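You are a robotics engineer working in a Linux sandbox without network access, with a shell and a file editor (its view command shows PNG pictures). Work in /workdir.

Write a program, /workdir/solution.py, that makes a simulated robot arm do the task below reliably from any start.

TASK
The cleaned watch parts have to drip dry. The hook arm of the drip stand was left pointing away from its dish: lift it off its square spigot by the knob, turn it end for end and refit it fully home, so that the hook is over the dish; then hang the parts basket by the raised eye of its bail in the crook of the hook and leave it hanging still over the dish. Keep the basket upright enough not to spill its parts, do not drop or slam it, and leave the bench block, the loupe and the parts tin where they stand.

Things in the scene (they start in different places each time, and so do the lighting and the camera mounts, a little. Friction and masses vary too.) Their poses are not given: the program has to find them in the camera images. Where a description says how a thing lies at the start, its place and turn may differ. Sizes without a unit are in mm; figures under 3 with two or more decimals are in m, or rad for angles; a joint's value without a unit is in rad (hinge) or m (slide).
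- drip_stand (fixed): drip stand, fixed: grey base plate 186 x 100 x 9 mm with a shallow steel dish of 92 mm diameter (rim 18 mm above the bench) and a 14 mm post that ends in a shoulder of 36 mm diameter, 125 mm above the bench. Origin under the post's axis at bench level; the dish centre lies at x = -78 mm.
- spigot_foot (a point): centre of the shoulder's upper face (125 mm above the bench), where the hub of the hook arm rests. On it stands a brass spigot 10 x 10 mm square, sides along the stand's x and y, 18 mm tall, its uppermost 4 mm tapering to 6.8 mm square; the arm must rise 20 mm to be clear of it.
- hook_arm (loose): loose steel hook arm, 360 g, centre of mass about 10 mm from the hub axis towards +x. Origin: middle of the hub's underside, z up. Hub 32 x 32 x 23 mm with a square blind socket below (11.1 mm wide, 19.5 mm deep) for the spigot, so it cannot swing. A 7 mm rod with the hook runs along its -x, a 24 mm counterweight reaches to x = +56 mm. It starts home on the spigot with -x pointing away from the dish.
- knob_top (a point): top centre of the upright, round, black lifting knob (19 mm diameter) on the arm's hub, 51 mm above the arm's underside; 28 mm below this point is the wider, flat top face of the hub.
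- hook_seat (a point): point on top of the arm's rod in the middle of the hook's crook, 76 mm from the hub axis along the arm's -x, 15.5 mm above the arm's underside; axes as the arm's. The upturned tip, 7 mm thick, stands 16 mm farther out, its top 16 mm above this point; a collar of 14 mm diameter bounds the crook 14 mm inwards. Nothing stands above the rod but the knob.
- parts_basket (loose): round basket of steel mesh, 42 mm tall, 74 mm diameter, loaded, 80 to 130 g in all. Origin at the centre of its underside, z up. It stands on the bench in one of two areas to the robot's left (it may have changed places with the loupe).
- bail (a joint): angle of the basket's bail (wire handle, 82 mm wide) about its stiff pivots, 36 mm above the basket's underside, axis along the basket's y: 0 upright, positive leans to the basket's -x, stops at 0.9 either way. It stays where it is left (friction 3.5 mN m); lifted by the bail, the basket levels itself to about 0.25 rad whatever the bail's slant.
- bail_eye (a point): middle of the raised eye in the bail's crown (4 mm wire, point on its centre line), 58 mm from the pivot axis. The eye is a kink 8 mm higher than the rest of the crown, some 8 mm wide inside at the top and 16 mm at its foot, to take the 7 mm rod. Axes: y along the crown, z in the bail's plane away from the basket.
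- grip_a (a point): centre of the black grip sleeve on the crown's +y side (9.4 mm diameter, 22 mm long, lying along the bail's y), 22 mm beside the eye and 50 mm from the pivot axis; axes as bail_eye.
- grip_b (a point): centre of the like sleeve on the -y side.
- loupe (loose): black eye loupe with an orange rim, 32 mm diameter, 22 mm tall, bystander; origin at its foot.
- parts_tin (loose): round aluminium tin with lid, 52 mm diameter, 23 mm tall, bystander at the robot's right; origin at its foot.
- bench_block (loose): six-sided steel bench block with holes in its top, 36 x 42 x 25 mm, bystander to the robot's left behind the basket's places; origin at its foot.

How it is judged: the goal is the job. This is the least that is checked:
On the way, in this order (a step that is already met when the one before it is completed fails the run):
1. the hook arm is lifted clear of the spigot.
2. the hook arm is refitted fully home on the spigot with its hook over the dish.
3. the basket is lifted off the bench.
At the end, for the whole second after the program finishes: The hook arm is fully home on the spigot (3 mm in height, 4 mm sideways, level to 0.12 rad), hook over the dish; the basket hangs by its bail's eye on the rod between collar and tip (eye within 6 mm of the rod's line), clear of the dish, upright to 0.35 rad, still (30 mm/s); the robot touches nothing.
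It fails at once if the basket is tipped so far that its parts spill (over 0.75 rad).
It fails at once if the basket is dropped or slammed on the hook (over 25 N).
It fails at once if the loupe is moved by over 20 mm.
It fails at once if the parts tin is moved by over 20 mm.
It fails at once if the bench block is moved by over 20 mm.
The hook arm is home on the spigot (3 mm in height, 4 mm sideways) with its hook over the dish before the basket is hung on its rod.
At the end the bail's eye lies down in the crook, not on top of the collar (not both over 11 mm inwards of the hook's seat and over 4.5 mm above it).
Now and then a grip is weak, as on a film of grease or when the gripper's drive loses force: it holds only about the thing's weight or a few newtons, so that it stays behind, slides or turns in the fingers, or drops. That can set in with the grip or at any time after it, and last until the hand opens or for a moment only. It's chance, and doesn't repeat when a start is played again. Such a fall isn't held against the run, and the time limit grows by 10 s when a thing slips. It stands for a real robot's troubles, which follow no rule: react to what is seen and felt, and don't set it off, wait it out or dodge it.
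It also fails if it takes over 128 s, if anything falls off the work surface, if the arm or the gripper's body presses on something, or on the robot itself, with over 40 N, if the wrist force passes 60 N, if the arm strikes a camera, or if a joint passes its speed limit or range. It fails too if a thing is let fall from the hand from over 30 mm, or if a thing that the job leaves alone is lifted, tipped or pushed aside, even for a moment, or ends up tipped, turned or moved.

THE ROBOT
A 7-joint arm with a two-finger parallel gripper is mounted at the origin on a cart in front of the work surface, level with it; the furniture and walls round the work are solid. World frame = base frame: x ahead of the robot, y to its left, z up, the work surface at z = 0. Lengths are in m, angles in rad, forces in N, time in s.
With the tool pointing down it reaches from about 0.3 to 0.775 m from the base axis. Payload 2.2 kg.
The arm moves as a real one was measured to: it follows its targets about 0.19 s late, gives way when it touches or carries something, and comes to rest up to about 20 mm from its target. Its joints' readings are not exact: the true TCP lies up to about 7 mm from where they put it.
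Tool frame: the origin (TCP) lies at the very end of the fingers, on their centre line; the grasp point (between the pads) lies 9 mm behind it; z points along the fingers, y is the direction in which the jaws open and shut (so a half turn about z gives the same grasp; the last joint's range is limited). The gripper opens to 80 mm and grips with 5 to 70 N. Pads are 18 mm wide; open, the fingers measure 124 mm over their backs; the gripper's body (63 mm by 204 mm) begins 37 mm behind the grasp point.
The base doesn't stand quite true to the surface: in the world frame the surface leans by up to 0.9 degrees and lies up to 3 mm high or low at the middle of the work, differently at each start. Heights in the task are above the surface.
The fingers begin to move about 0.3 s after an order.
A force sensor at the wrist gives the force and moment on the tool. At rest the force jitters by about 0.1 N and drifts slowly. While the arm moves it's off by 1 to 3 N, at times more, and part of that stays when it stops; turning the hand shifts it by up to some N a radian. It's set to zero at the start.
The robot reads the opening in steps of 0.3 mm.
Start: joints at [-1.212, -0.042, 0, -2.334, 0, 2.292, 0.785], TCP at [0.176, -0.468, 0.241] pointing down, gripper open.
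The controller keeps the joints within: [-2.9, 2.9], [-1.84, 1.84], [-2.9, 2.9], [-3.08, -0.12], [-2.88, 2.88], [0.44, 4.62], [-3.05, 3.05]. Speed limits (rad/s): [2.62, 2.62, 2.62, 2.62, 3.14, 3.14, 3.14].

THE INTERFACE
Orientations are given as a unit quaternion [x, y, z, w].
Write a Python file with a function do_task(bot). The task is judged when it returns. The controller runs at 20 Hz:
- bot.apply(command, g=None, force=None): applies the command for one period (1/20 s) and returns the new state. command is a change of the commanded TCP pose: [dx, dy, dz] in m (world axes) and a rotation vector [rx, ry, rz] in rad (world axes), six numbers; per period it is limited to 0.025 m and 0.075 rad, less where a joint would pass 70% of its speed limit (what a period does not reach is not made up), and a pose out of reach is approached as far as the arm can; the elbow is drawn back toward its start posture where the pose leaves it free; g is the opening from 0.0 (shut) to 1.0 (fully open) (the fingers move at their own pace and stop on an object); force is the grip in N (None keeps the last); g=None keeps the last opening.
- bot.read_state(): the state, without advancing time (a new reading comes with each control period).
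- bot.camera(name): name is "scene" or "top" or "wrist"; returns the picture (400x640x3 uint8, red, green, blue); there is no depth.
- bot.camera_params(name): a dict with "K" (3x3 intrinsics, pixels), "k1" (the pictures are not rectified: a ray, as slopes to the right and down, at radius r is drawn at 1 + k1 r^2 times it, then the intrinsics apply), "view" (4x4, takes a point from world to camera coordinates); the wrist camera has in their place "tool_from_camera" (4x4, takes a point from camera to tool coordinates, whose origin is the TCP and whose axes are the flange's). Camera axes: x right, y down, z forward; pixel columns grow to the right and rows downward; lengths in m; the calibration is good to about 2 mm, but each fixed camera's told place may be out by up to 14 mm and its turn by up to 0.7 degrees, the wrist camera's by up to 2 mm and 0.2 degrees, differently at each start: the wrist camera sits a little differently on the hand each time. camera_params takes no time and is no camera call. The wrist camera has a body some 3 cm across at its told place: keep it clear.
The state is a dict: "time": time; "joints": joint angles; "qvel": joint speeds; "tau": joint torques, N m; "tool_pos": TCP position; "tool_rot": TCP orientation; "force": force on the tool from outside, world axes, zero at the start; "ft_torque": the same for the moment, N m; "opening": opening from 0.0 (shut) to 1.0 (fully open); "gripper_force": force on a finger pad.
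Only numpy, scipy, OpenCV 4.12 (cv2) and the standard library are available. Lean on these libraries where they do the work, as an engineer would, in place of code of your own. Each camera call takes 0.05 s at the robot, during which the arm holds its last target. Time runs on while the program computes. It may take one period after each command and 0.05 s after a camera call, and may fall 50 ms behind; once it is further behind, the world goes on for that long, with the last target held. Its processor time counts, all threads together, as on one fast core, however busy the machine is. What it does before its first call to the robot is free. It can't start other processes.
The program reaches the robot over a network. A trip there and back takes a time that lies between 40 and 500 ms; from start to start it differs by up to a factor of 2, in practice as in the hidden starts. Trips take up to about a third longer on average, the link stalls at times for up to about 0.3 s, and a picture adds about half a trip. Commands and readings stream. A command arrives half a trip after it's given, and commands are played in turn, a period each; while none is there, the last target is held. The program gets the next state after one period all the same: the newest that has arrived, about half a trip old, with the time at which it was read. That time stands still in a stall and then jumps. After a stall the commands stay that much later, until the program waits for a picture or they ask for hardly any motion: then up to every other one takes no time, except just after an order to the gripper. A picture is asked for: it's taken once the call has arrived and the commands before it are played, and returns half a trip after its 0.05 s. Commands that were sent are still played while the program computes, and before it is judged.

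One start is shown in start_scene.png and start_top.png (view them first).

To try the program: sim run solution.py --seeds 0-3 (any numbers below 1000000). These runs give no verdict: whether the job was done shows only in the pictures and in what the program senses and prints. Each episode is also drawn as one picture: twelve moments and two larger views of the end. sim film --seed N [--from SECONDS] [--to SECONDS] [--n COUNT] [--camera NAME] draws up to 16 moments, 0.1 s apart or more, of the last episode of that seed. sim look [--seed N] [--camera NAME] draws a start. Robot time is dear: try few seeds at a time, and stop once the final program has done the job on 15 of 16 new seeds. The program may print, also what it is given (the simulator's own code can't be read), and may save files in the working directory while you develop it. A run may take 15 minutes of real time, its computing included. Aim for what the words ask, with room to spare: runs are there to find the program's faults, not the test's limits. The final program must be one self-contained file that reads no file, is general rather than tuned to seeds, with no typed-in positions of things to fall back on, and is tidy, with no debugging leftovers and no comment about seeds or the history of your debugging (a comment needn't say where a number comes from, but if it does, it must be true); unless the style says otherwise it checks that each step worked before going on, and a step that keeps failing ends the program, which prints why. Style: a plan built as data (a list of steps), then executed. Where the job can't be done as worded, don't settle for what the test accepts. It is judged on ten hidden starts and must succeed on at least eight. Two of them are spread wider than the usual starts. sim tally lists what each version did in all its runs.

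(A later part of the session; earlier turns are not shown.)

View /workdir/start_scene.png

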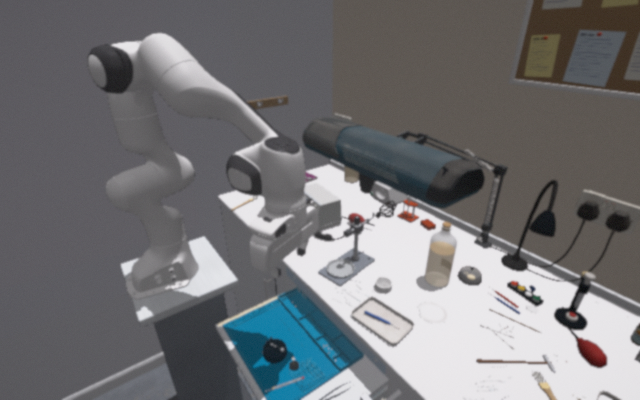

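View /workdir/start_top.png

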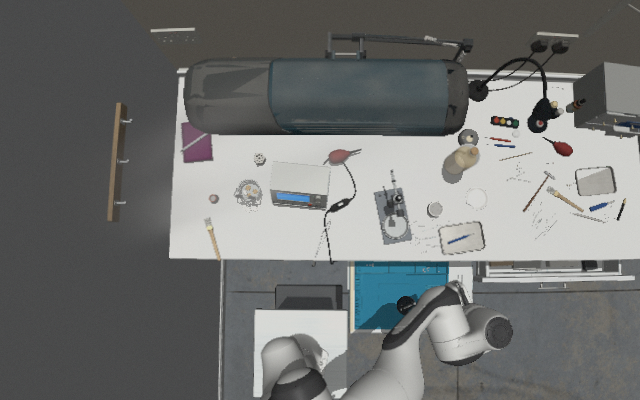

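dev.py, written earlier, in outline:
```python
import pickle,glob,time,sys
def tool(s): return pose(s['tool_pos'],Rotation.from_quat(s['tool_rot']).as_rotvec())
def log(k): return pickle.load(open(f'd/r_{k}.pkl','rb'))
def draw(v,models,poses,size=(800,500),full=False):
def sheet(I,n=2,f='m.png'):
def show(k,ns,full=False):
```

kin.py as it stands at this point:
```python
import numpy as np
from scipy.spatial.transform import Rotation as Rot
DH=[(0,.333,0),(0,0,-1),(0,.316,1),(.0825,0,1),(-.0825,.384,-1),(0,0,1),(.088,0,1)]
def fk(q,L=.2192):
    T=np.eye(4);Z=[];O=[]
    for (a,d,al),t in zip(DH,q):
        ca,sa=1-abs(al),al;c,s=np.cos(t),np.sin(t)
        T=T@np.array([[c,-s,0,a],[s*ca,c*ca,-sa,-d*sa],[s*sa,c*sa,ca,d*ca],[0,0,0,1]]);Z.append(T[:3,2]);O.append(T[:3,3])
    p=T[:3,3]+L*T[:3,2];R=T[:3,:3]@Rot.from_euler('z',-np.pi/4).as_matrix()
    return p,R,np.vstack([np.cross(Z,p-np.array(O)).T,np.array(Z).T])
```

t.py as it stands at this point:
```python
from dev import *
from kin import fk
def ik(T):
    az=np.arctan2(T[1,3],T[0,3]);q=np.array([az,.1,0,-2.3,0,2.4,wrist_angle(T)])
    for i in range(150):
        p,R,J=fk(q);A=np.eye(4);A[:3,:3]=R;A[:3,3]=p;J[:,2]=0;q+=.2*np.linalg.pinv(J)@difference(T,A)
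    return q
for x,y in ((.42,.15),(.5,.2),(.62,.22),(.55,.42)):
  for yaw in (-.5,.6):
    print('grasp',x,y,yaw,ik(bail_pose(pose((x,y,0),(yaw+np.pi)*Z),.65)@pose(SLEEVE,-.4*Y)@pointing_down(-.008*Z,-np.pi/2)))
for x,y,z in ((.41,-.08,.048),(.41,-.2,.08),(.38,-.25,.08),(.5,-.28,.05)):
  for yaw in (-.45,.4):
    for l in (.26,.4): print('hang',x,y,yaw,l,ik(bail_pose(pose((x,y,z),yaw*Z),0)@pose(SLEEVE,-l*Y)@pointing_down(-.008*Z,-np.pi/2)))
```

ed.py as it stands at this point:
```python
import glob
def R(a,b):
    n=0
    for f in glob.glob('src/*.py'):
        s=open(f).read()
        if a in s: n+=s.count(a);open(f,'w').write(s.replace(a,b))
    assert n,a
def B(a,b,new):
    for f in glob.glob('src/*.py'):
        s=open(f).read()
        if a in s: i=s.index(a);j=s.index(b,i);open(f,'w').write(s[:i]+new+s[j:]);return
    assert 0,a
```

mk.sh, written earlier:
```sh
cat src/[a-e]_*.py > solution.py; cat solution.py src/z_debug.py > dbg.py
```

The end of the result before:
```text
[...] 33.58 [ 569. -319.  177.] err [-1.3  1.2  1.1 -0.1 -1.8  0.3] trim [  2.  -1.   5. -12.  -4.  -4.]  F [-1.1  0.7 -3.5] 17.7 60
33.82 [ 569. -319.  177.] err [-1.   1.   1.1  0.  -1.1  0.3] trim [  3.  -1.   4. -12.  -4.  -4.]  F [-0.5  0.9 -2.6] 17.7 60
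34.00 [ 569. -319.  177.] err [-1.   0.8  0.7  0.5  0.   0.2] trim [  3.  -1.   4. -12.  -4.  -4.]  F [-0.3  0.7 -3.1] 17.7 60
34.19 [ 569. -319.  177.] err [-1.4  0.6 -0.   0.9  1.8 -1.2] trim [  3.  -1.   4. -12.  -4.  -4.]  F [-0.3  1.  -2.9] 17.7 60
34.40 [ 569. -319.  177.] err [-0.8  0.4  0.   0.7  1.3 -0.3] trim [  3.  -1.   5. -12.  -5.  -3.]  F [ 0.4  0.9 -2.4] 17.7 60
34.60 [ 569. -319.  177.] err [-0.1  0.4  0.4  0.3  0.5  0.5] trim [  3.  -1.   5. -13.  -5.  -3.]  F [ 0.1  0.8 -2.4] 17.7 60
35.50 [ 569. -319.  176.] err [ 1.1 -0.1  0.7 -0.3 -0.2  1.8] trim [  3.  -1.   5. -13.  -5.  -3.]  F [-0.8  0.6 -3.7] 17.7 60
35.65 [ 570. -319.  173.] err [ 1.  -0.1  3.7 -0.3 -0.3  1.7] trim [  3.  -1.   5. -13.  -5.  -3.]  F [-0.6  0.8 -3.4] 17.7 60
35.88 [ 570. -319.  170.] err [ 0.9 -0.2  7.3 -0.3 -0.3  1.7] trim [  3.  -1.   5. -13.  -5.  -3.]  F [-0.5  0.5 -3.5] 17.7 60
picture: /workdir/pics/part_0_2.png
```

```bash
cd /workdir; cat > t.py <<'E'
from dev import *
from kin import DH
from scipy.ndimage import uniform_filter1d as U
def frames(q):
    T=np.eye(4);F=[]
    for (a,d,tw),t in zip(DH,q): T=T@pose(a*X,tw*np.pi/2*X)@pose(d*Z,t*Z);F.append(T)
    return F
def G(q):
    F=frames(q);A=np.zeros((7,28))
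    for j in range(7):
        for i in range(j,7):
            for k in range(4): A[j,4*i+k]=9.81*np.cross(F[j][:3,2],F[i][:3,k]-(k==3)*F[j][:3,3])[2]
    return A
for name,S in (('p1',[l[2] for l in pickle.load(open(glob.glob('d/p1_*')[0],'rb'))[2]]),('r',[t[2] for t in log(412054)['ticks'] if t[2]['time']>42 or t[2]['time']<10])):
    v=np.array([s['qvel'] for s in S]);tau=U(np.array([s['tau'] for s in S]),4,axis=0);vs=U(v,4,axis=0);acc=np.gradient(vs,axis=0)*20;A=[];b=[]
    for i,s in enumerate(S):
        g=G(s['joints'])
        for j in range(7):
            if abs(vs[i,j])>.04 and abs(acc[i,:4]).max()<.4: e=np.eye(7)[j];A.append(np.r_[g[j],e*np.sign(vs[i,j]),e*vs[i,j],e*acc[i,j]]);b.append(tau[i,j])
    x=np.linalg.lstsq(np.array(A),np.array(b),rcond=1e-4)[0];print(name,'f',x[28:35],'visc',x[35:42],'I',x[42:],np.std(np.array(A)@x-b))
for a,b in ((24.6,26.3),(28.6,30.4),(54.8,56.8)):
    S=[t[2] for t in log(412054)['ticks'] if a<t[2]['time']<b]
    print('tau',np.std([s['tau'] for s in S],0),'v',np.std([s['qvel'] for s in S],0)*1e3)
for s in S[:12]: print('%.3f'%s['time'],s['tau'],s['qvel']*1e3)
E
python3 t.py
```

```text
p1 f [  0.74   1.17   0.37   0.66 -15.09   0.84   0.43] visc [ 0.99  0.5   4.35  1.44 -0.7   0.08  0.07] I [ 2.07  1.28  1.37  0.51  3.06 -0.04  0.05] 0.1743513902069339
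r f [ 0.28  1.04 -0.36  1.07  0.64  0.59  0.24] visc [ 1.09  2.47 11.57 -0.94 -0.93  1.1   0.38] I [1.62 2.91 1.91 0.66 0.45 0.08 0.17] 0.2692893273209082
tau [0.47 1.48 1.09 1.01 0.49 0.51 0.39] v [16.24  7.29 26.23 12.17 17.88 26.02 18.35]
tau [0.42 1.4  1.1  0.93 0.51 0.54 0.39] v [ 3.47  7.67 12.95  6.61 12.16  6.6  15.54]
tau [0.48 1.44 1.14 0.93 0.32 0.48 0.35] v [ 4.34 12.   14.82 15.74  4.33 23.54 10.31]
54.850 [  0.67 -46.28   2.92  21.56   0.82   1.98  -0.31] [ 1.72 15.41 -2.29  6.57  1.33 -5.62 -0.14]
54.900 [  0.53 -46.72   3.31  21.64   1.19   2.28  -0.42] [  0.52  -1.01  19.18  31.4    3.95   0.66 -33.18]
54.983 [ -0.37 -43.14   0.47  19.52   0.29   1.07   0.39] [ -1.29  12.15  -7.3   12.31  -3.16 -63.24   1.19]
55.033 [  0.33 -45.13   1.86  20.88   0.61   1.66   0.05] [ -1.02  26.24 -21.81  -3.74   2.52 -25.1    0.01]
55.083 [  0.73 -47.17   3.56  22.04   1.12   2.27  -0.53] [  0.14  21.11  10.17  27.09   5.04  -3.61 -27.47]
55.125 [  0.17 -45.86   2.56  21.01   1.11   1.92  -0.36] [ 0.51  9.41 18.42 40.44  1.86  3.53 -6.85]
55.175 [ -0.47 -43.22   0.28  19.35   0.25   0.93   0.45] [ -3.34  16.92  -2.89  26.6   -2.7  -58.79   0.88]
55.225 [  0.12 -44.91   1.46  20.65   0.51   1.51   0.21] [ -6.17  31.31 -22.97   7.77  -0.41 -53.69   3.24]
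55.250 [  0.7  -46.65   2.97  21.79   0.82   2.06  -0.37] [-3.83 30.85 -7.45 11.01  0.25  0.49 -0.39]
55.300 [  0.47 -47.11   3.27  21.69   1.12   2.27  -0.46] [  2.49  15.78  15.93  40.56   5.14  -1.48 -28.98]
55.358 [ -0.56 -43.73   0.74  19.57   0.46   0.98   0.39] [ 4.89  7.14 -4.48 34.48 -3.3  -7.83  0.52]
55.408 [ -0.24 -44.11   0.76  20.01   0.33   1.23   0.46] [  0.11  21.91 -19.69  17.31   2.09 -69.63  -0.47]
```

```bash
cd /workdir; cat > arm_sim.py <<'E'
from dev import *
from kin import DH,fk
import itertools
LK=[(4.97,(.004,.002,-.048),(.7,.7,.009)),(.647,(-.003,-.029,.0035),(.008,.028,.026)),(3.23,(.0275,.039,-.0665),(.037,.036,.011)),(3.59,(-.053,.104,.027),(.026,.02,.028)),(1.23,(-.012,.041,-.038),(.035,.03,.009)),(1.67,(.06,-.014,-.01),(.002,.004,.005)),(1.6,(.005,0,.105),(.017,.015,.007))]
def mass(q):
    T=np.eye(4);F=[];M=np.diag([.2,.2,.2,.2,.08,.08,.08])
    for i,((a,d,tw),t) in enumerate(zip(DH,q)):
        T=T@pose(a*X,tw*np.pi/2*X)@pose(d*Z,t*Z);F.append(T);m,c,I=LK[i];c=transform(T,np.array(c));Jv=np.zeros((3,7));Jw=Jv.copy()
        for j,f in enumerate(F): Jv[:,j]=np.cross(f[:3,2],c-f[:3,3]);Jw[:,j]=f[:3,2]
        M+=m*Jv.T@Jv+Jw.T@T[:3,:3]@np.diag(I)@T[:3,:3].T@Jw
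    return M
FR=np.array([.9,1.2,.85,1.0,.65,.6,.38])
def simulate(q,U,fr=FR):
    "U: steps x batch x 6"
    J=fk(q)[2];Ji=np.linalg.pinv(J);K=JOINT_STIFFNESS+J.T@TOOL_STIFFNESS@J;D=np.diag([4,6,5,5,3,2,1.])+J.T@np.diag([37,37,37,2,2,2.])@J+np.diag([1,1,1,1,.2,.2,.1]);dt=.005
    W=inv(mass(q)+dt*D);x=np.zeros((U.shape[1],7));v=x.copy();lam=x.copy();last=x.copy();out=[]
    for u in U:
        u=u@Ji.T
        for k in range(10):
            v=v+(dt*((last+(u-last)*(k+1)/10-x)@K-v@D)+lam)@W
            for it in range(2):
                for j in range(7):
                    n=np.clip(lam[:,j]-v[:,j]/W[j,j],-fr[j]*dt,fr[j]*dt);v+=np.outer(n-lam[:,j],W[j]);lam[:,j]=n
            x=x+dt*v
        last=u;out.append(x@J.T)
    return np.array(out)
QS=[np.array([0,.42,.08,-1.9,0,2.3,0]),np.array([0,.15,.1,-2.45,.3,2.75,0]),np.array([0,.6,.05,-1.8,-.1,2.2,0])]
def shake(q,t):
    J=fk(q)[2];K=JOINT_STIFFNESS+J.T@TOOL_STIFFNESS@J
    return np.linalg.lstsq(K@np.linalg.pinv(J)/FR[:,None],t,rcond=None)[0]
if __name__=='__main__':
  signs=[np.r_[1,s] for s in itertools.product((1,-1),repeat=6)]
  steps=np.diag([3e-3]*3+[.015]*3)
  for wave,a in (([1,1,-1,-1],1.5),([1,1,-1,-1],2),([1,1,-1,-1],2.6),([1,1,0,-1,-1,0],1.5),([1,1,0,-1,-1,0],2)):
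    R=[]
    for q in QS:
        S=np.array([shake(q,s*a) for s in signs]);n=len(wave)
        U=np.array([(S[:,None]*wave[i%n]+np.r_[steps,steps[:1]*0][None]*(i>=12)).reshape(-1,6) for i in range(12+18)])
        O=simulate(q,U).reshape(-1,64,7,6);e=O[-n:,:,:6].mean(0)-steps
        R.append(np.c_[norm(e[...,:3],axis=2).mean(1)*1e3,norm(e[...,3:],axis=2).mean(1)*1e3,norm(np.ptp(O[-n:,:,6,:3],axis=0),axis=1)*500,norm(S[:,:3],axis=1)*1e3,norm(S[:,3:],axis=1)*1e3])
    R=np.mean(R,0);print(wave,a,'(err mm, err mrad, ripple, amp mm, amp mrad)')
    for i in np.argsort(R[:,0]+R[:,2]*.5)[:5]: print('  ',signs[i],R[i])
E
time python3 arm_sim.py
```

```text
[1, 1, -1, -1] 1.5 (err mm, err mrad, ripple, amp mm, amp mrad)
   [ 1 -1  1 -1 -1  1 -1] [ 0.28  0.7   0.13  8.5  42.51]
   [ 1  1  1  1 -1 -1 -1] [ 0.31  0.69  0.18  8.71 40.52]
   [ 1 -1  1 -1  1  1  1] [ 0.31  0.68  0.32 10.03 34.7 ]
   [ 1  1  1  1  1 -1  1] [ 0.31  0.55  0.37 10.04 35.81]
   [ 1  1 -1  1 -1 -1  1] [ 0.38  0.57  0.24  8.27 37.74]
[1, 1, -1, -1] 2 (err mm, err mrad, ripple, amp mm, amp mrad)
   [ 1 -1  1 -1 -1  1 -1] [ 0.13  0.36  0.33 11.33 56.68]
   [ 1  1  1  1 -1 -1 -1] [ 0.18  0.42  0.41 11.61 54.03]
   [ 1 -1 -1 -1 -1  1  1] [ 0.17  0.28  0.58 10.55 53.46]
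   [ 1 -1  1 -1 -1  1  1] [ 0.2   0.55  0.54 12.74 43.93]
   [ 1 -1  1 -1  1  1  1] [ 0.15  0.38  0.67 13.37 46.27]
[1, 1, -1, -1] 2.6 (err mm, err mrad, ripple, amp mm, amp mrad)
   [ 1 -1  1 -1 -1  1 -1] [ 0.09  0.19  0.64 14.73 73.69]
   [ 1  1  1  1 -1 -1 -1] [ 0.13  0.27  0.74 15.09 70.24]
   [ 1 -1  1 -1 -1  1  1] [ 0.13  0.35  0.78 16.57 57.11]
   [ 1  1  1  1 -1 -1  1] [ 0.13  0.28  0.94 16.73 52.42]
   [ 1 -1 -1 -1 -1  1  1] [ 0.08  0.13  1.07 13.72 69.5 ]
[1, 1, 0, -1, -1, 0] 1.5 (err mm, err mrad, ripple, amp mm, amp mrad)
   [ 1 -1  1 -1 -1  1 -1] [ 0.3   0.82  0.21  8.5  42.51]
   [ 1  1  1  1 -1 -1 -1] [ 0.33  0.81  0.29  8.71 40.52]
   [ 1  1 -1  1 -1 -1  1] [ 0.39  0.63  0.33  8.27 37.74]
   [ 1 -1  1 -1  1  1  1] [ 0.36  0.77  0.48 10.03 34.7 ]
   [ 1 -1 -1 -1 -1  1  1] [ 0.41  0.75  0.37  7.92 40.1 ]
[1, 1, 0, -1, -1, 0] 2 (err mm, err mrad, ripple, amp mm, amp mrad)
   [ 1 -1  1 -1 -1  1 -1] [ 0.14  0.39  0.57 11.33 56.68]
   [ 1  1  1  1 -1 -1 -1] [ 0.2   0.45  0.69 11.61 54.03]
   [ 1 -1 -1 -1 -1  1  1] [ 0.14  0.3   0.87 10.55 53.46]
   [ 1  1 -1  1 -1 -1  1] [ 0.21  0.28  0.88 11.03 50.32]
   [ 1 -1  1 -1  1  1  1] [ 0.16  0.37  1.14 13.37 46.27]

real	0m1.323s
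user	0m1.851s
sys	0m0.036s
```

```bash
cd /workdir; cat > t.py <<'E'
from arm_sim import *
t=np.array([t[2]['time'] for t in log(412054)['ticks']]);d=np.diff(t);runs=[len(list(g)) for k,g in itertools.groupby(d==0) if k];print(len(t),np.bincount(runs))
steps=np.diag([3e-3]*3+[.015]*3)
for q in QS[:2]:
  J=fk(q)[2];old=J@np.linalg.solve(JOINT_STIFFNESS+J.T@TOOL_STIFFNESS@J,DITHER_TORQUE)
  s=np.array([1,-1,1,-1,-1,1,-1]);S=np.array([old]+[shake(q,s*a) for a in (1.2,1.35,1.5,1.7)]);print(S[3]*1e3)
  for wave in ([1,1,-1,-1],[1,1,0,-1,-1,0],[1.35,0,-1.35,0]):
   for fs in (1,1.15):
    n=len(wave);U=np.array([(S[:,None]*wave[min(i,36)%n]+np.r_[steps,steps[:1]*0][None]*(i>=12)).reshape(-1,6) for i in range(42)])
    O=simulate(q,U,FR*fs).reshape(-1,len(S),7,6);e=O[30-n:30,:,:6].mean(0)-steps
    print(wave,fs,'err',norm(e[...,:3],axis=2).mean(1)*1e3,'rip',norm(np.ptp(O[24:30,:,6,:3],axis=0),axis=1)*500,'stall',norm(O[-1,:,6,:2],axis=1)*1e3)
E
python3 t.py
```

```text
1899 [ 0 26  6  2]
[ -6.96   2.42   3.39 -12.17 -26.11  30.65]
[1, 1, -1, -1] 1 err [0.72 0.49 0.36 0.28 0.19] rip [0.62 0.04 0.08 0.12 0.19] stall [3.3  0.81 1.33 1.84 2.53]
[1, 1, -1, -1] 1.15 err [0.82 0.75 0.52 0.4  0.29] rip [0.49 0.03 0.04 0.08 0.13] stall [2.95 0.34 0.83 1.35 2.04]
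[1, 1, 0, -1, -1, 0] 1 err [0.74 0.53 0.39 0.3  0.21] rip [1.03 0.06 0.11 0.2  0.31] stall [3.42 0.8  1.32 1.85 2.57]
[1, 1, 0, -1, -1, 0] 1.15 err [0.87 0.8  0.58 0.43 0.32] rip [0.83 0.03 0.06 0.11 0.21] stall [3.04 0.34 0.82 1.33 2.04]
[1.35, 0, -1.35, 0] 1 err [0.8  0.65 0.51 0.4  0.29] rip [0.56 0.03 0.06 0.1  0.15] stall [5.46 2.32 3.07 3.82 4.84]
[1.35, 0, -1.35, 0] 1.15 err [0.93 0.88 0.7  0.56 0.42] rip [0.47 0.02 0.03 0.06 0.11] stall [5.07 1.79 2.52 3.26 4.27]
[ -8.02   2.39   4.62 -18.02 -29.7   26.11]
[1, 1, -1, -1] 1 err [0.74 0.51 0.37 0.29 0.2 ] rip [0.63 0.04 0.08 0.14 0.22] stall [3.31 0.86 1.5  2.14 2.98]
[1, 1, -1, -1] 1.15 err [0.86 0.8  0.54 0.41 0.29] rip [0.5  0.02 0.04 0.08 0.15] stall [2.92 0.26 0.86 1.5  2.35]
[1, 1, 0, -1, -1, 0] 1 err [0.77 0.55 0.39 0.3  0.22] rip [1.04 0.06 0.13 0.22 0.39] stall [3.41 0.86 1.5  2.14 3.03]
[1, 1, 0, -1, -1, 0] 1.15 err [0.93 0.86 0.59 0.43 0.31] rip [0.81 0.02 0.06 0.12 0.24] stall [2.98 0.26 0.86 1.5  2.36]
[1.35, 0, -1.35, 0] 1 err [0.85 0.67 0.53 0.42 0.31] rip [0.57 0.04 0.08 0.13 0.2 ] stall [5.57 2.71 3.62 4.53 5.75]
[1.35, 0, -1.35, 0] 1.15 err [1.01 0.92 0.72 0.58 0.44] rip [0.47 0.02 0.04 0.08 0.14] stall [5.13 2.04 2.94 3.84 5.06]
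```

```bash
cd /workdir; python3 - <<'E'
from ed import *
B("DITHER_TORQUE = ","COLLISION_FORCE",'''JOINT_FRICTION = np.array([0.9, 1.2, 0.85, 1.0, 0.65, 0.6, 0.38])      # N m
DITHER = 1.6 * np.array([1, -1, 1, -1, -1, 1, -1])                     # torques as multiples of the friction
DITHER_WAVE = (1, 1, 0, -1, -1, 0)
''')
B("            shake = J @","        change = difference",'''            torques = (JOINT_STIFFNESS + J.T @ TOOL_STIFFNESS @ J) @ to_joints
            shake = np.linalg.lstsq(torques / JOINT_FRICTION[:, None], DITHER, rcond=None)[0]
            target = displaced(target, shake * DITHER_WAVE[self.ticks % len(DITHER_WAVE)])
''')
R("        if dither:\n","        to_joints = np.linalg.pinv(J)\n        if dither:\n")
R("abs(np.linalg.pinv(J) @ change)","abs(to_joints @ change)")
R("a 5 Hz dither","a dither");R("0.07 * calm","0.055 * calm")
R("""        turned = displaced(robot.goal, np.r_[0, 0, 0, -self.arm_turn() * self.stand[:3, 2]])
        robot.move([turned],""","""        robot.move([self.tool_for(self.home() @ pose((ARM_LIFT - 2 * MM) * Z))],""")
R("""        robot.move(self.sleeve_grips(), FINE)
""","""        astride, *arc = self.sleeve_grips()
        robot.place(astride, tolerance=1.5 * MM)
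        robot.move(arc, FINE)
""")
R("k=int(bot.camera_params('top')['K'][0][0]*1000)","k=int(bot.camera_params('top')['view'][2][3]*1e7)%100000")
E
sh mk.sh; rm d/r_*; sim run dbg.py --seeds 1-2; cat d/r_*.txt
```

```text
seed 1: ran (89.1 s, 2.52 s of it while the program computed)
  peaks (forces smoothed over 0.04 s; joint_speed as a share of its limit): {'wrist_N': 6.82, 'joint_speed': 0.37}
  printed:
    id 80610
    49.2 s, lift the basket: the basket is not seen in the fingers
    Done: the hook arm is turned and the basket hangs over the dish.
       v26 87.5 [0.97 0.91 0.84 0.69] basket [ 518.03 -300.78   52.19] yaw 0.22 tilt 0.06 slant 0.08 eye/tool [23.1  -4.21 29.72] droop -0.03 EYE [ 2.14  0.86 -0.89]
seed 2: ran (115.67 s, 2.38 s of it while the program computed)
  peaks (forces smoothed over 0.04 s; joint_speed as a share of its limit): {'wrist_N': 4.89, 'joint_speed': 0.36}
  printed:
    id 63624
    56.1 s, lift the basket: the basket is not seen in the fingers
    70.6 s, grip a sleeve: the fingers did not close on the sleeve
    85.1 s, grip a sleeve: the fingers did not close on the sleeve
    99.5 s, grip a sleeve: the fingers did not close on the sleeve
    113.9 s, grip a sleeve: the fingers did not close on the sleeve
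    Giving up: 'grip a sleeve' failed 4 times.
    !!! the fingers did not close on the sleeve
seed 1 drawn, picture: /workdir/pics/film_8_1.png
seed 2 drawn, picture: /workdir/pics/film_8_2.png
2 run
0.0 survey the bench | F [0. 0. 0.] gap 80.1 gf 0 trim [0. 0. 0. 0. 0. 0.] err [0. 0. 0.] d7
0.5 find the stand | F [0. 0. 0.] gap 80.1 gf 0 trim [0. 0. 0. 0. 0. 0.] err [0. 0. 0.] d7
   v1 4.1 [0.94 0.97] arm [ 0.  0. -0.] yaw 3.142 tilt 0.000 held [ 10.44 -24.3  122.84] stand [ 571.67 -316.94   -1.25] -0.34
4.1 grip the knob | F [ 0.69 -0.12  0.05] gap 50.0 gf 0 trim [0. 0. 0. 0. 0. 0.] err [1.49 1.07 3.69] d10
   v2 7.9 [0.95 0.95] arm [ 0.01 -0.26  1.02] yaw -3.142 tilt 0.014 held [-3.29  4.4  66.48] stand [ 572.11 -314.64   -1.37] -0.33
11.3 lift the arm off the spigot | F [-0.42 -0.11  0.33] gap 17.7 gf 60 trim [ 0.44  0.6   2.86  0.58 -9.58 -2.11] err [ 0. -0.  0.] d11
   v3 14.7 [0.96 0.88] arm [-0.22  0.87 23.67] yaw -3.136 tilt 0.027 held [-0.67  0.77 31.  ] stand [ 571.96 -315.8    -1.01] -0.34
14.7 turn the arm | F [-0.29 -0.04 -3.64] gap 17.7 gf 60 trim [ -0.14   1.01   4.75   0.56 -14.02  -2.94] err [ 0.08 -0.11  1.26] d11
20.5 seat the arm | F [-0.43  0.59 -3.44] gap 17.7 gf 60 trim [ -0.33   0.96   5.56 -12.5   -7.73   4.24] err [0.84 0.28 1.33] d11
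   v4 21.4 [0.94 0.86] arm [-1.69  4.34 22.73] yaw 0.009 tilt 0.011 held [-0.59  0.55 31.16] stand [ 573.75 -317.28   -0.4 ] -0.33
   v5 24.4 [0.93 0.88] arm [-0.09  1.46 21.45] yaw -0.001 tilt 0.004 held [-0.6   0.54 31.21] stand [ 573.48 -318.8    -0.41] -0.33
   v6 26.6 [0.94 0.88] arm [-0.04 -0.38 20.69] yaw 0.004 tilt 0.007 held [-0.58  0.55 31.12] stand [ 573.76 -317.86   -0.43] -0.33
   v7 29.8 [0.82 0.86] arm [ 0.4   0.92 -0.51] yaw -0.002 tilt 0.018 held [-0.69  0.38 31.17] stand [ 573.95 -317.08    0.33] -0.33
29.8 release the knob | F [-0.81  0.74  0.07] gap 17.7 gf 60 trim [  0.1    0.39   5.59 -17.84  -8.98  -2.32] err [-0.29 -0.06 -7.3 ] d11
33.1 check the arm | F [-0.98  0.66  0.11] gap 50.0 gf 0 trim [  0.1    0.39   5.59 -17.84  -8.98  -2.32] err [-3.33  1.66 -0.89] d11
   v8 33.9 [0.93 0.9 ] arm [ 1.17  0.91 -0.81] yaw -0.003 tilt 0.026 held [-1.28 -5.55 76.74] stand [ 574.08 -317.46    0.56] -0.33
33.9 find the basket | F [-0.73  0.52 -0.04] gap 50.0 gf 0 trim [  0.1    0.39   5.59 -17.84  -8.98  -2.32] err [-3.26  1.62 -0.86] d11
   v9 38.7 [0.95 0.95] basket [522.23 382.47   7.51] yaw 0.05 tilt 0.02 slant -0.56 eye/tool [-25.1  -41.44 103.92] droop -0.04
   v9 38.7 [0.41 0.77] basket [507.85 376.4   -5.03] yaw 0.04 tilt 0.00 slant -0.29 eye/tool [-28.74 -41.31 109.82] droop -0.02
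38.7 grip a sleeve | F [-0.63  0.71  0.17] gap 32.0 gf 0 trim [  0.1    0.39   5.59 -17.84  -8.98  -2.32] err [-1.3   2.21 -1.92] d11
   v10 42.3 [0.84 0.93] basket [522.02 380.81   7.06] yaw 0.04 tilt 0.02 slant -0.56 eye/tool [20.01 -5.97 22.77] droop 0.00
   v10 42.3 [0.59 0.62] basket [514.39 382.48   5.15] yaw 0.04 tilt 0.03 slant -0.39 eye/tool [21.25 -4.46 19.55] droop -0.00
47.9 lift the basket | F [-0.58  0.27  1.04] gap 7.7 gf 50 trim [-1.7   1.72  2.06 -6.24 -4.73 -0.04] err [-0.1  -0.85  0.63] d11
   v11 50.9 [0.36 0.4 ] basket [522.27 384.14  49.24] yaw -3.08 tilt 0.05 slant 0.04 eye/tool [ 24.09  -0.4  -17.24] droop 0.01
   v11 50.9 [0.43 0.46] basket [523.19 373.21  45.4 ] yaw -3.08 tilt 0.11 slant 0.08 eye/tool [ 23.16  -1.63 -12.67] droop 0.12
   v11 50.9 [0.35 0.24] basket [527.5  367.03  45.84] yaw -3.06 tilt 0.18 slant -0.01 eye/tool [ 24.02  -1.5  -12.1 ] droop 0.20
   v11 50.9 [0.48 0.31] basket [526.62 356.52  43.12] yaw -3.11 tilt 0.28 slant 0.00 eye/tool [23.22 -0.88 -7.19] droop 0.30
   v11 50.9 [0.41 0.22] basket [523.5  392.58  52.18] yaw -3.12 tilt 0.13 slant 0.01 eye/tool [ 21.73  -2.22 -19.28] droop -0.10
   v11 50.9 [0.42 0.44] basket [525.97 383.12  43.89] yaw -3.06 tilt 0.03 slant -0.01 eye/tool [ 23.61  -0.56 -11.82] droop 0.02
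   v11 50.9 [0.36 0.52] basket [523.73 374.98  40.56] yaw -3.05 tilt 0.08 slant 0.09 eye/tool [21.92 -1.68 -7.99] droop 0.09
   v11 50.9 [0.47 0.28] basket [528.48 365.53  43.57] yaw -3.10 tilt 0.23 slant -0.06 eye/tool [26.05  0.37 -9.3 ] droop 0.24
   v11 50.9 [0.47 0.29] basket [526.48 356.5   40.34] yaw -3.10 tilt 0.30 slant 0.03 eye/tool [24.22 -0.59 -4.04] droop 0.31
   v11 50.9 [0.37 0.31] basket [523.05 391.66  46.97] yaw -3.12 tilt 0.10 slant 0.03 eye/tool [ 23.04  -1.14 -14.4 ] droop -0.07
!!! the basket is not seen in the fingers
56.1 find the basket | F [-1.    0.68  0.66] gap 35.9 gf 0 trim [-1.7   1.72  2.06 -6.24 -4.73 -0.04] err [-0.62 -3.81  3.05] d11
   v12 58.8 [0.95 0.96] basket [552.54 385.69   8.68] yaw 0.06 tilt 0.02 slant -0.67 eye/tool [ -5.19  -3.64 111.05] droop -0.04
   v12 58.8 [0.65 0.86] basket [544.36 381.93  -0.49] yaw 0.05 tilt 0.00 slant -0.48 eye/tool [ -6.75  -2.78 114.26] droop -0.02
58.8 grip a sleeve | F [-1.31  0.5   0.08] gap 32.0 gf 0 trim [-1.7   1.72  2.06 -6.24 -4.73 -0.04] err [-1.87 -3.17  1.46] d11
   v13 62.2 [0.87 0.92] basket [552.48 384.54   7.62] yaw 0.05 tilt 0.02 slant -0.67 eye/tool [20.02 -6.23 23.4 ] droop 0.01
   v13 62.2 [0.36 0.46] basket [532.66 383.73   1.8 ] yaw -3.09 tilt 0.00 slant 0.20 eye/tool [21.76 -2.57 16.84] droop 0.02
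!!! the fingers did not close on the sleeve
70.6 find the basket | F [-0.74  0.79  0.52] gap 35.9 gf 0 trim [-1.03  1.8   1.63 -6.21 -2.18 -1.14] err [-1.24 -3.74  3.96] d11
   v14 73.2 [0.91 0.95] basket [555.11 386.35   8.29] yaw 0.08 tilt 0.02 slant -0.66 eye/tool [ -9.61 -34.03 113.06] droop -0.05
   v14 73.2 [0.68 0.71] basket [548.3 388.2   8. ] yaw 0.08 tilt 0.02 slant -0.47 eye/tool [ -7.25 -31.76 107.46] droop -0.04
73.2 grip a sleeve | F [-0.67  0.7   0.39] gap 32.0 gf 0 trim [-1.03  1.8   1.63 -6.21 -2.18 -1.14] err [-2.33 -2.78  1.38] d11
   v15 76.7 [0.88 0.9 ] basket [553.59 386.6    7.68] yaw 0.09 tilt 0.02 slant -0.66 eye/tool [ 20.49 -10.26  22.92] droop 0.01
   v15 76.7 [0.51 0.76] basket [540.16 383.55  -0.43] yaw 0.09 tilt 0.00 slant -0.37 eye/tool [20.22 -8.62 22.15] droop 0.03
!!! the fingers did not close on the sleeve
85.1 find the basket | F [-0.65  0.52  0.13] gap 35.9 gf 0 trim [-0.93  1.88  1.8  -6.19 -3.02 -0.79] err [-1.75 -3.26  3.41] d11
   v16 87.8 [0.9  0.95] basket [555.19 386.25   8.32] yaw 0.08 tilt 0.02 slant -0.66 eye/tool [-10.94 -35.97 114.58] droop -0.05
   v16 87.8 [0.64 0.75] basket [545.06 384.1    1.36] yaw 0.09 tilt 0.01 slant -0.43 eye/tool [-11.34 -34.71 114.57] droop -0.03
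87.8 grip a sleeve | F [-0.72  0.72  0.11] gap 32.0 gf 0 trim [-0.93  1.88  1.8  -6.19 -3.02 -0.79] err [-4.41  0.   -0.46] d11
   v17 91.2 [0.85 0.93] basket [554.1  386.01   7.68] yaw 0.09 tilt 0.02 slant -0.66 eye/tool [19.71 -8.75 22.19] droop 0.01
   v17 91.2 [0.58 0.7 ] basket [540.77 384.61   0.48] yaw 0.08 tilt 0.01 slant -0.36 eye/tool [19.82 -6.9  20.46] droop 0.02
!!! the fingers did not close on the sleeve
99.5 find the basket | F [-0.94  0.5   0.51] gap 35.9 gf 0 trim [-0.9   1.82  1.75 -6.08 -2.95 -0.88] err [-1.64 -3.54  3.43] d11
   v18 102.1 [0.91 0.95] basket [558.14 387.08   8.26] yaw 0.13 tilt 0.01 slant -0.66 eye/tool [-10.83 -33.29 113.81] droop -0.07
   v18 102.1 [0.93 0.95] basket [557.92 387.55   8.31] yaw 0.12 tilt 0.02 slant -0.66 eye/tool [-10.81 -33.26 113.7 ] droop -0.08
102.1 grip a sleeve | F [-0.81  0.51 -0.07] gap 32.0 gf 0 trim [-0.9   1.82  1.75 -6.08 -2.95 -0.88] err [-3.64 -1.08  0.45] d11
   v19 105.5 [0.82 0.9 ] basket [556.57 387.67   7.89] yaw 0.13 tilt 0.02 slant -0.66 eye/tool [20.15 -9.29 22.5 ] droop 0.01
   v19 105.5 [0.49 0.46] basket [544.61 390.17   5.72] yaw 0.11 tilt 0.02 slant -0.36 eye/tool [24.06 -6.31 15.46] droop 0.01
!!! the fingers did not close on the sleeve
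0.0 survey the bench | F [0. 0. 0.] gap 80.1 gf 0 trim [0. 0. 0. 0. 0. 0.] err [0. 0. 0.] d7
0.5 find the stand | F [0. 0. 0.] gap 80.1 gf 0 trim [0. 0. 0. 0. 0. 0.] err [-0. -0. -0.] d7
   v1 4.0 [0.89 0.97] arm [ 0.  0. -0.] yaw 3.142 tilt 0.000 held [ 32.33 -35.33 120.44] stand [ 587.34 -277.71    1.74] 0.31
4.0 grip the knob | F [ 0.66  0.51 -0.13] gap 50.0 gf 0 trim [0. 0. 0. 0. 0. 0.] err [1.02 0.89 3.5 ] d9
   v2 7.6 [0.89 0.94] arm [-0.1  -0.48  1.31] yaw -3.141 tilt 0.012 held [-5.18  0.97 66.53] stand [ 587.96 -275.47    1.4 ] 0.31
10.9 lift the arm off the spigot | F [-0.63 -0.21 -1.33] gap 17.7 gf 60 trim [-0.01  1.    2.96  0.58 -5.19 -2.8 ] err [0.   0.   0.01] d9
   v3 14.0 [0.92 0.89] arm [ 0.62 -0.04 25.83] yaw -3.138 tilt 0.017 held [-0.69 -1.01 29.42] stand [ 587.43 -276.94    1.73] 0.31
14.0 turn the arm | F [ 0.14  0.3  -3.4 ] gap 17.7 gf 60 trim [-0.08  0.96  4.41  1.79 -9.03 -3.74] err [0.19 0.13 1.25] d9
18.7 seat the arm | F [-1.42  2.06 -3.39] gap 17.7 gf 60 trim [-0.05  0.91  4.38 -2.58 -7.2  -0.86] err [0.42 0.03 0.9 ] d9
   v4 19.4 [0.91 0.86] arm [ 1.24  4.37 21.84] yaw -0.001 tilt 0.008 held [-0.63 -1.17 29.48] stand [ 585.   -278.71    1.86] 0.31
   v5 21.7 [0.91 0.87] arm [-0.38 -0.8  19.96] yaw -0.004 tilt 0.008 held [-0.63 -1.18 29.48] stand [ 585.65 -277.52    2.11] 0.31
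   v6 24.8 [0.89 0.87] arm [ 0.54 -0.26  0.49] yaw 0.003 tilt 0.004 held [-0.87 -1.25 29.48] stand [ 585.51 -277.14    2.24] 0.31
24.8 release the knob | F [-2.56  2.03  0.76] gap 17.7 gf 60 trim [  1.13   0.75   5.37 -11.64 -14.08  -0.7 ] err [-0.37 -0.14 -7.64] d9
27.8 check the arm | F [-1.25  2.05  0.6 ] gap 50.0 gf 0 trim [  1.13   0.75   5.37 -11.64 -14.08  -0.7 ] err [-3.66  2.34 -0.39] d9
   v7 28.6 [0.89 0.95] arm [0.59 0.24 0.4 ] yaw 0.003 tilt 0.017 held [ 2.79 -4.8  76.29] stand [ 585.73 -277.74    2.28] 0.31
28.6 find the basket | F [-1.36  2.08  0.5 ] gap 50.0 gf 0 trim [  1.13   0.75   5.37 -11.64 -14.08  -0.7 ] err [-3.42  2.39 -0.3 ] d9
   v8 32.4 [0.9  0.98] basket [457.96 236.78   3.6 ] yaw 0.47 tilt 0.00 slant -0.45 eye/tool [-28.32  -3.12 108.39] droop -0.20
   v8 32.4 [0.73 0.57] basket [453.55 239.72   0.15] yaw 0.46 tilt 0.01 slant -0.40 eye/tool [-25.45  -4.99 110.82] droop -0.19
32.4 grip a sleeve | F [-1.23  2.53  0.19] gap 32.0 gf 0 trim [  1.13   0.75   5.37 -11.64 -14.08  -0.7 ] err [ 3.03  3.62 -5.13] d9
   v9 35.5 [0.85 0.96] basket [457.01 237.07   3.57] yaw 0.47 tilt 0.00 slant -0.44 eye/tool [23.71 -5.76 23.08] droop -0.01
   v9 35.5 [0.59 0.52] basket [452.14 238.14   1.21] yaw 0.47 tilt 0.01 slant -0.37 eye/tool [27.64 -5.43 23.64] droop 0.00
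41.3 lift the basket | F [-1.38  2.2   1.7 ] gap 8.0 gf 50 trim [-0.92  1.61  1.83 -7.17 -9.57  0.1 ] err [ 0.44 -0.63 -0.12] d9
   v10 44.2 [0.34 0.36] basket [460.66 240.    44.67] yaw -2.71 tilt 0.05 slant 0.00 eye/tool [ 20.9   -2.83 -16.25] droop -0.03
   v10 44.2 [0.26 0.33] basket [464.44 232.16  41.97] yaw -2.68 tilt 0.10 slant 0.02 eye/tool [ 23.11  -1.79 -13.37] droop 0.09
   v10 44.2 [0.36 0.25] basket [467.99 222.25  40.1 ] yaw -2.64 tilt 0.19 slant 0.04 eye/tool [ 21.83  -1.02 -10.32] droop 0.18
   v10 44.2 [0.31 0.26] basket [465.82 213.51  40.03] yaw -2.73 tilt 0.31 slant 0.19 eye/tool [22.47 -0.41 -8.1 ] droop 0.26
   v10 44.2 [0.37 0.34] basket [456.63 241.68  42.8 ] yaw -2.69 tilt 0.08 slant 0.08 eye/tool [ 19.81  -2.76 -14.15] droop -0.08
   v10 44.2 [0.34 0.17] basket [460.49 236.09  37.69] yaw -2.69 tilt 0.02 slant 0.08 eye/tool [21.44 -2.46 -9.21] droop 0.01
   v10 44.2 [0.41 0.29] basket [467.7  233.59  38.02] yaw -2.65 tilt 0.14 slant -0.04 eye/tool [22.23 -1.74 -9.13] droop 0.08
   v10 44.2 [0.34 0.22] basket [469.47 222.91  35.31] yaw -2.63 tilt 0.19 slant -0.02 eye/tool [21.57 -0.49 -5.53] droop 0.18
   v10 44.2 [0.29 0.26] basket [471.46 214.85  36.  ] yaw -2.67 tilt 0.29 slant 0.03 eye/tool [22.61  0.13 -4.17] droop 0.28
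   v10 44.2 [0.28 0.39] basket [455.76 245.54  42.33] yaw -2.70 tilt 0.12 slant 0.05 eye/tool [ 19.32  -2.46 -13.33] droop -0.12
!!! the basket is not seen in the fingers
49.2 find the basket | F [-1.43  1.86  0.73] gap 35.9 gf 0 trim [-0.92  1.61  1.83 -7.17 -9.57  0.1 ] err [-2.59 -0.61  3.33] d9
   v11 51.8 [0.91 0.98] basket [473.75 240.25   3.84] yaw 0.48 tilt 0.00 slant -0.35 eye/tool [-12.15  -2.01 102.43] droop -0.16
   v11 51.8 [0.59 0.76] basket [472.8  245.81   8.04] yaw 0.48 tilt 0.05 slant -0.36 eye/tool [-10.33  -1.55  98.48] droop -0.20
51.8 grip a sleeve | F [-1.23  2.19  0.4 ] gap 32.0 gf 0 trim [-0.92  1.61  1.83 -7.17 -9.57  0.1 ] err [-3.43 -2.3   1.93] d9
   v12 55.0 [0.89 0.95] basket [473.75 239.82   3.49] yaw 0.49 tilt 0.00 slant -0.35 eye/tool [22.91 -5.26 20.51] droop -0.01
   v12 55.0 [0.54 0.34] basket [473.72 245.57   0.61] yaw 0.57 tilt 0.02 slant -0.39 eye/tool [25.35 -4.69 24.39] droop -0.05
59.5 lift the basket | F [-1.34  1.92  1.1 ] gap 8.3 gf 50 trim [-0.84  1.85  1.99 -4.78 -8.74 -0.03] err [-0.66 -0.47  0.59] d9
   v13 62.4 [0.78 0.89] basket [479.84 241.95  45.06] yaw -2.63 tilt 0.03 slant 0.05 eye/tool [ 22.28  -3.52 -15.92] droop 0.01
62.4 bring the basket to the hook | F [-1.5   1.82 -0.62] gap 8.3 gf 50 trim [-0.84  1.85  1.99 -4.78 -8.74 -0.03] err [-2.94 -1.53  6.53] d9
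   v14 69.2 [0.82 0.91 0.93 0.68] basket [ 471.09 -313.19   81.97] yaw 0.32 tilt 0.05 slant 0.06 eye/tool [ 22.23  -3.43 -15.87] droop 0.01 EYE [-48.69  -0.64  27.7 ]
69.2 thread the bail | F [-0.24  0.05 -0.64] gap 8.3 gf 50 trim [ 0.82  0.69  4.02  6.   -3.93 -5.87] err [-0.77 -1.    1.37] d9
   v15 72.5 [0.88 0.88 0.9  0.69] basket [ 518.93 -298.03   66.53] yaw 0.31 tilt 0.06 slant 0.06 eye/tool [ 22.23  -3.36 -15.97] droop 0.01 EYE [-1.05 -3.05 13.22]
   v16 74.7 [0.87 0.89 0.88 0.7 ] basket [ 519.66 -295.69   64.55] yaw 0.32 tilt 0.06 slant 0.06 eye/tool [ 22.25  -3.37 -15.92] droop 0.00 EYE [ 0.94 -0.78 11.53]
74.7 lower the basket | F [-0.32  0.06 -0.48] gap 8.3 gf 50 trim [-0.09  0.41  5.32  4.63 -8.25 -3.29] err [-0.85  0.9   0.54] d9
   v17 77.5 [0.85 0.89 0.68 0.64] basket [ 519.62 -296.42   52.59] yaw 0.32 tilt 0.06 slant 0.05 eye/tool [ 22.24  -3.42 -15.92] droop 0.00 EYE [ 1.   -0.8  -0.36]
77.5 release the basket | F [-0.2  -0.24 -0.03] gap 8.3 gf 50 trim [-0.09  0.41  5.32  4.63 -8.25 -3.29] err [-0.89  0.58 -1.05] d9
80.7 check the basket | F [-0.12 -0.22  0.83] gap 30.1 gf 0 trim [-1.86  2.36  4.73  4.81 -2.28 -3.1 ] err [-3.25  2.16 -0.29] d9
   v18 81.4 [0.9  0.92 0.77 0.74] basket [ 519.32 -299.33   52.03] yaw 0.23 tilt 0.06 slant 0.06 eye/tool [23.48 -3.8  29.71] droop -0.02 EYE [ 2.2   0.5  -1.01]
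   v19 82.1 [0.94 0.9  0.84 0.68] basket [ 517.77 -299.84   52.34] yaw 0.23 tilt 0.04 slant 0.05 eye/tool [23.16 -4.11 29.46] droop -0.02 EYE [ 1.98  0.77 -0.68]
   v20 82.8 [0.76 0.92 0.83 0.66] basket [ 519.15 -300.48   52.6 ] yaw 0.23 tilt 0.10 slant 0.14 eye/tool [23.28 -4.14 29.44] droop -0.03 EYE [ 2.03  0.6  -0.68]
   v21 83.6 [0.92 0.91 0.83 0.68] basket [ 518.05 -300.89   52.3 ] yaw 0.21 tilt 0.06 slant 0.08 eye/tool [23.11 -4.22 29.61] droop -0.03 EYE [ 2.14  0.87 -0.77]
   v22 84.4 [0.88 0.92 0.84 0.68] basket [ 519.64 -300.02   52.32] yaw 0.22 tilt 0.07 slant 0.08 eye/tool [23.1  -4.22 29.58] droop -0.03 EYE [ 2.2   0.92 -0.78]
   v23 85.2 [0.94 0.94 0.84 0.7 ] basket [ 516.34 -301.1    52.37] yaw 0.22 tilt 0.04 slant 0.06 eye/tool [23.18 -4.16 29.51] droop -0.03 EYE [ 2.1   0.82 -0.81]
   v24 86.0 [0.96 0.92 0.85 0.67] basket [ 518.28 -300.68   52.21] yaw 0.22 tilt 0.06 slant 0.08 eye/tool [23.11 -4.2  29.7 ] droop -0.03 EYE [ 2.14  0.9  -0.89]
   v25 86.8 [0.94 0.89 0.84 0.68] basket [ 518.51 -300.57   52.2 ] yaw 0.22 tilt 0.06 slant 0.08 eye/tool [23.12 -4.2  29.69] droop -0.03 EYE [ 2.14  0.85 -0.86]
   v26 87.5 [0.97 0.91 0.84 0.69] basket [ 518.03 -300.78   52.19] yaw 0.22 tilt 0.06 slant 0.08 eye/tool [23.1  -4.21 29.72] droop -0.03 EYE [ 2.14  0.86 -0.89]
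```

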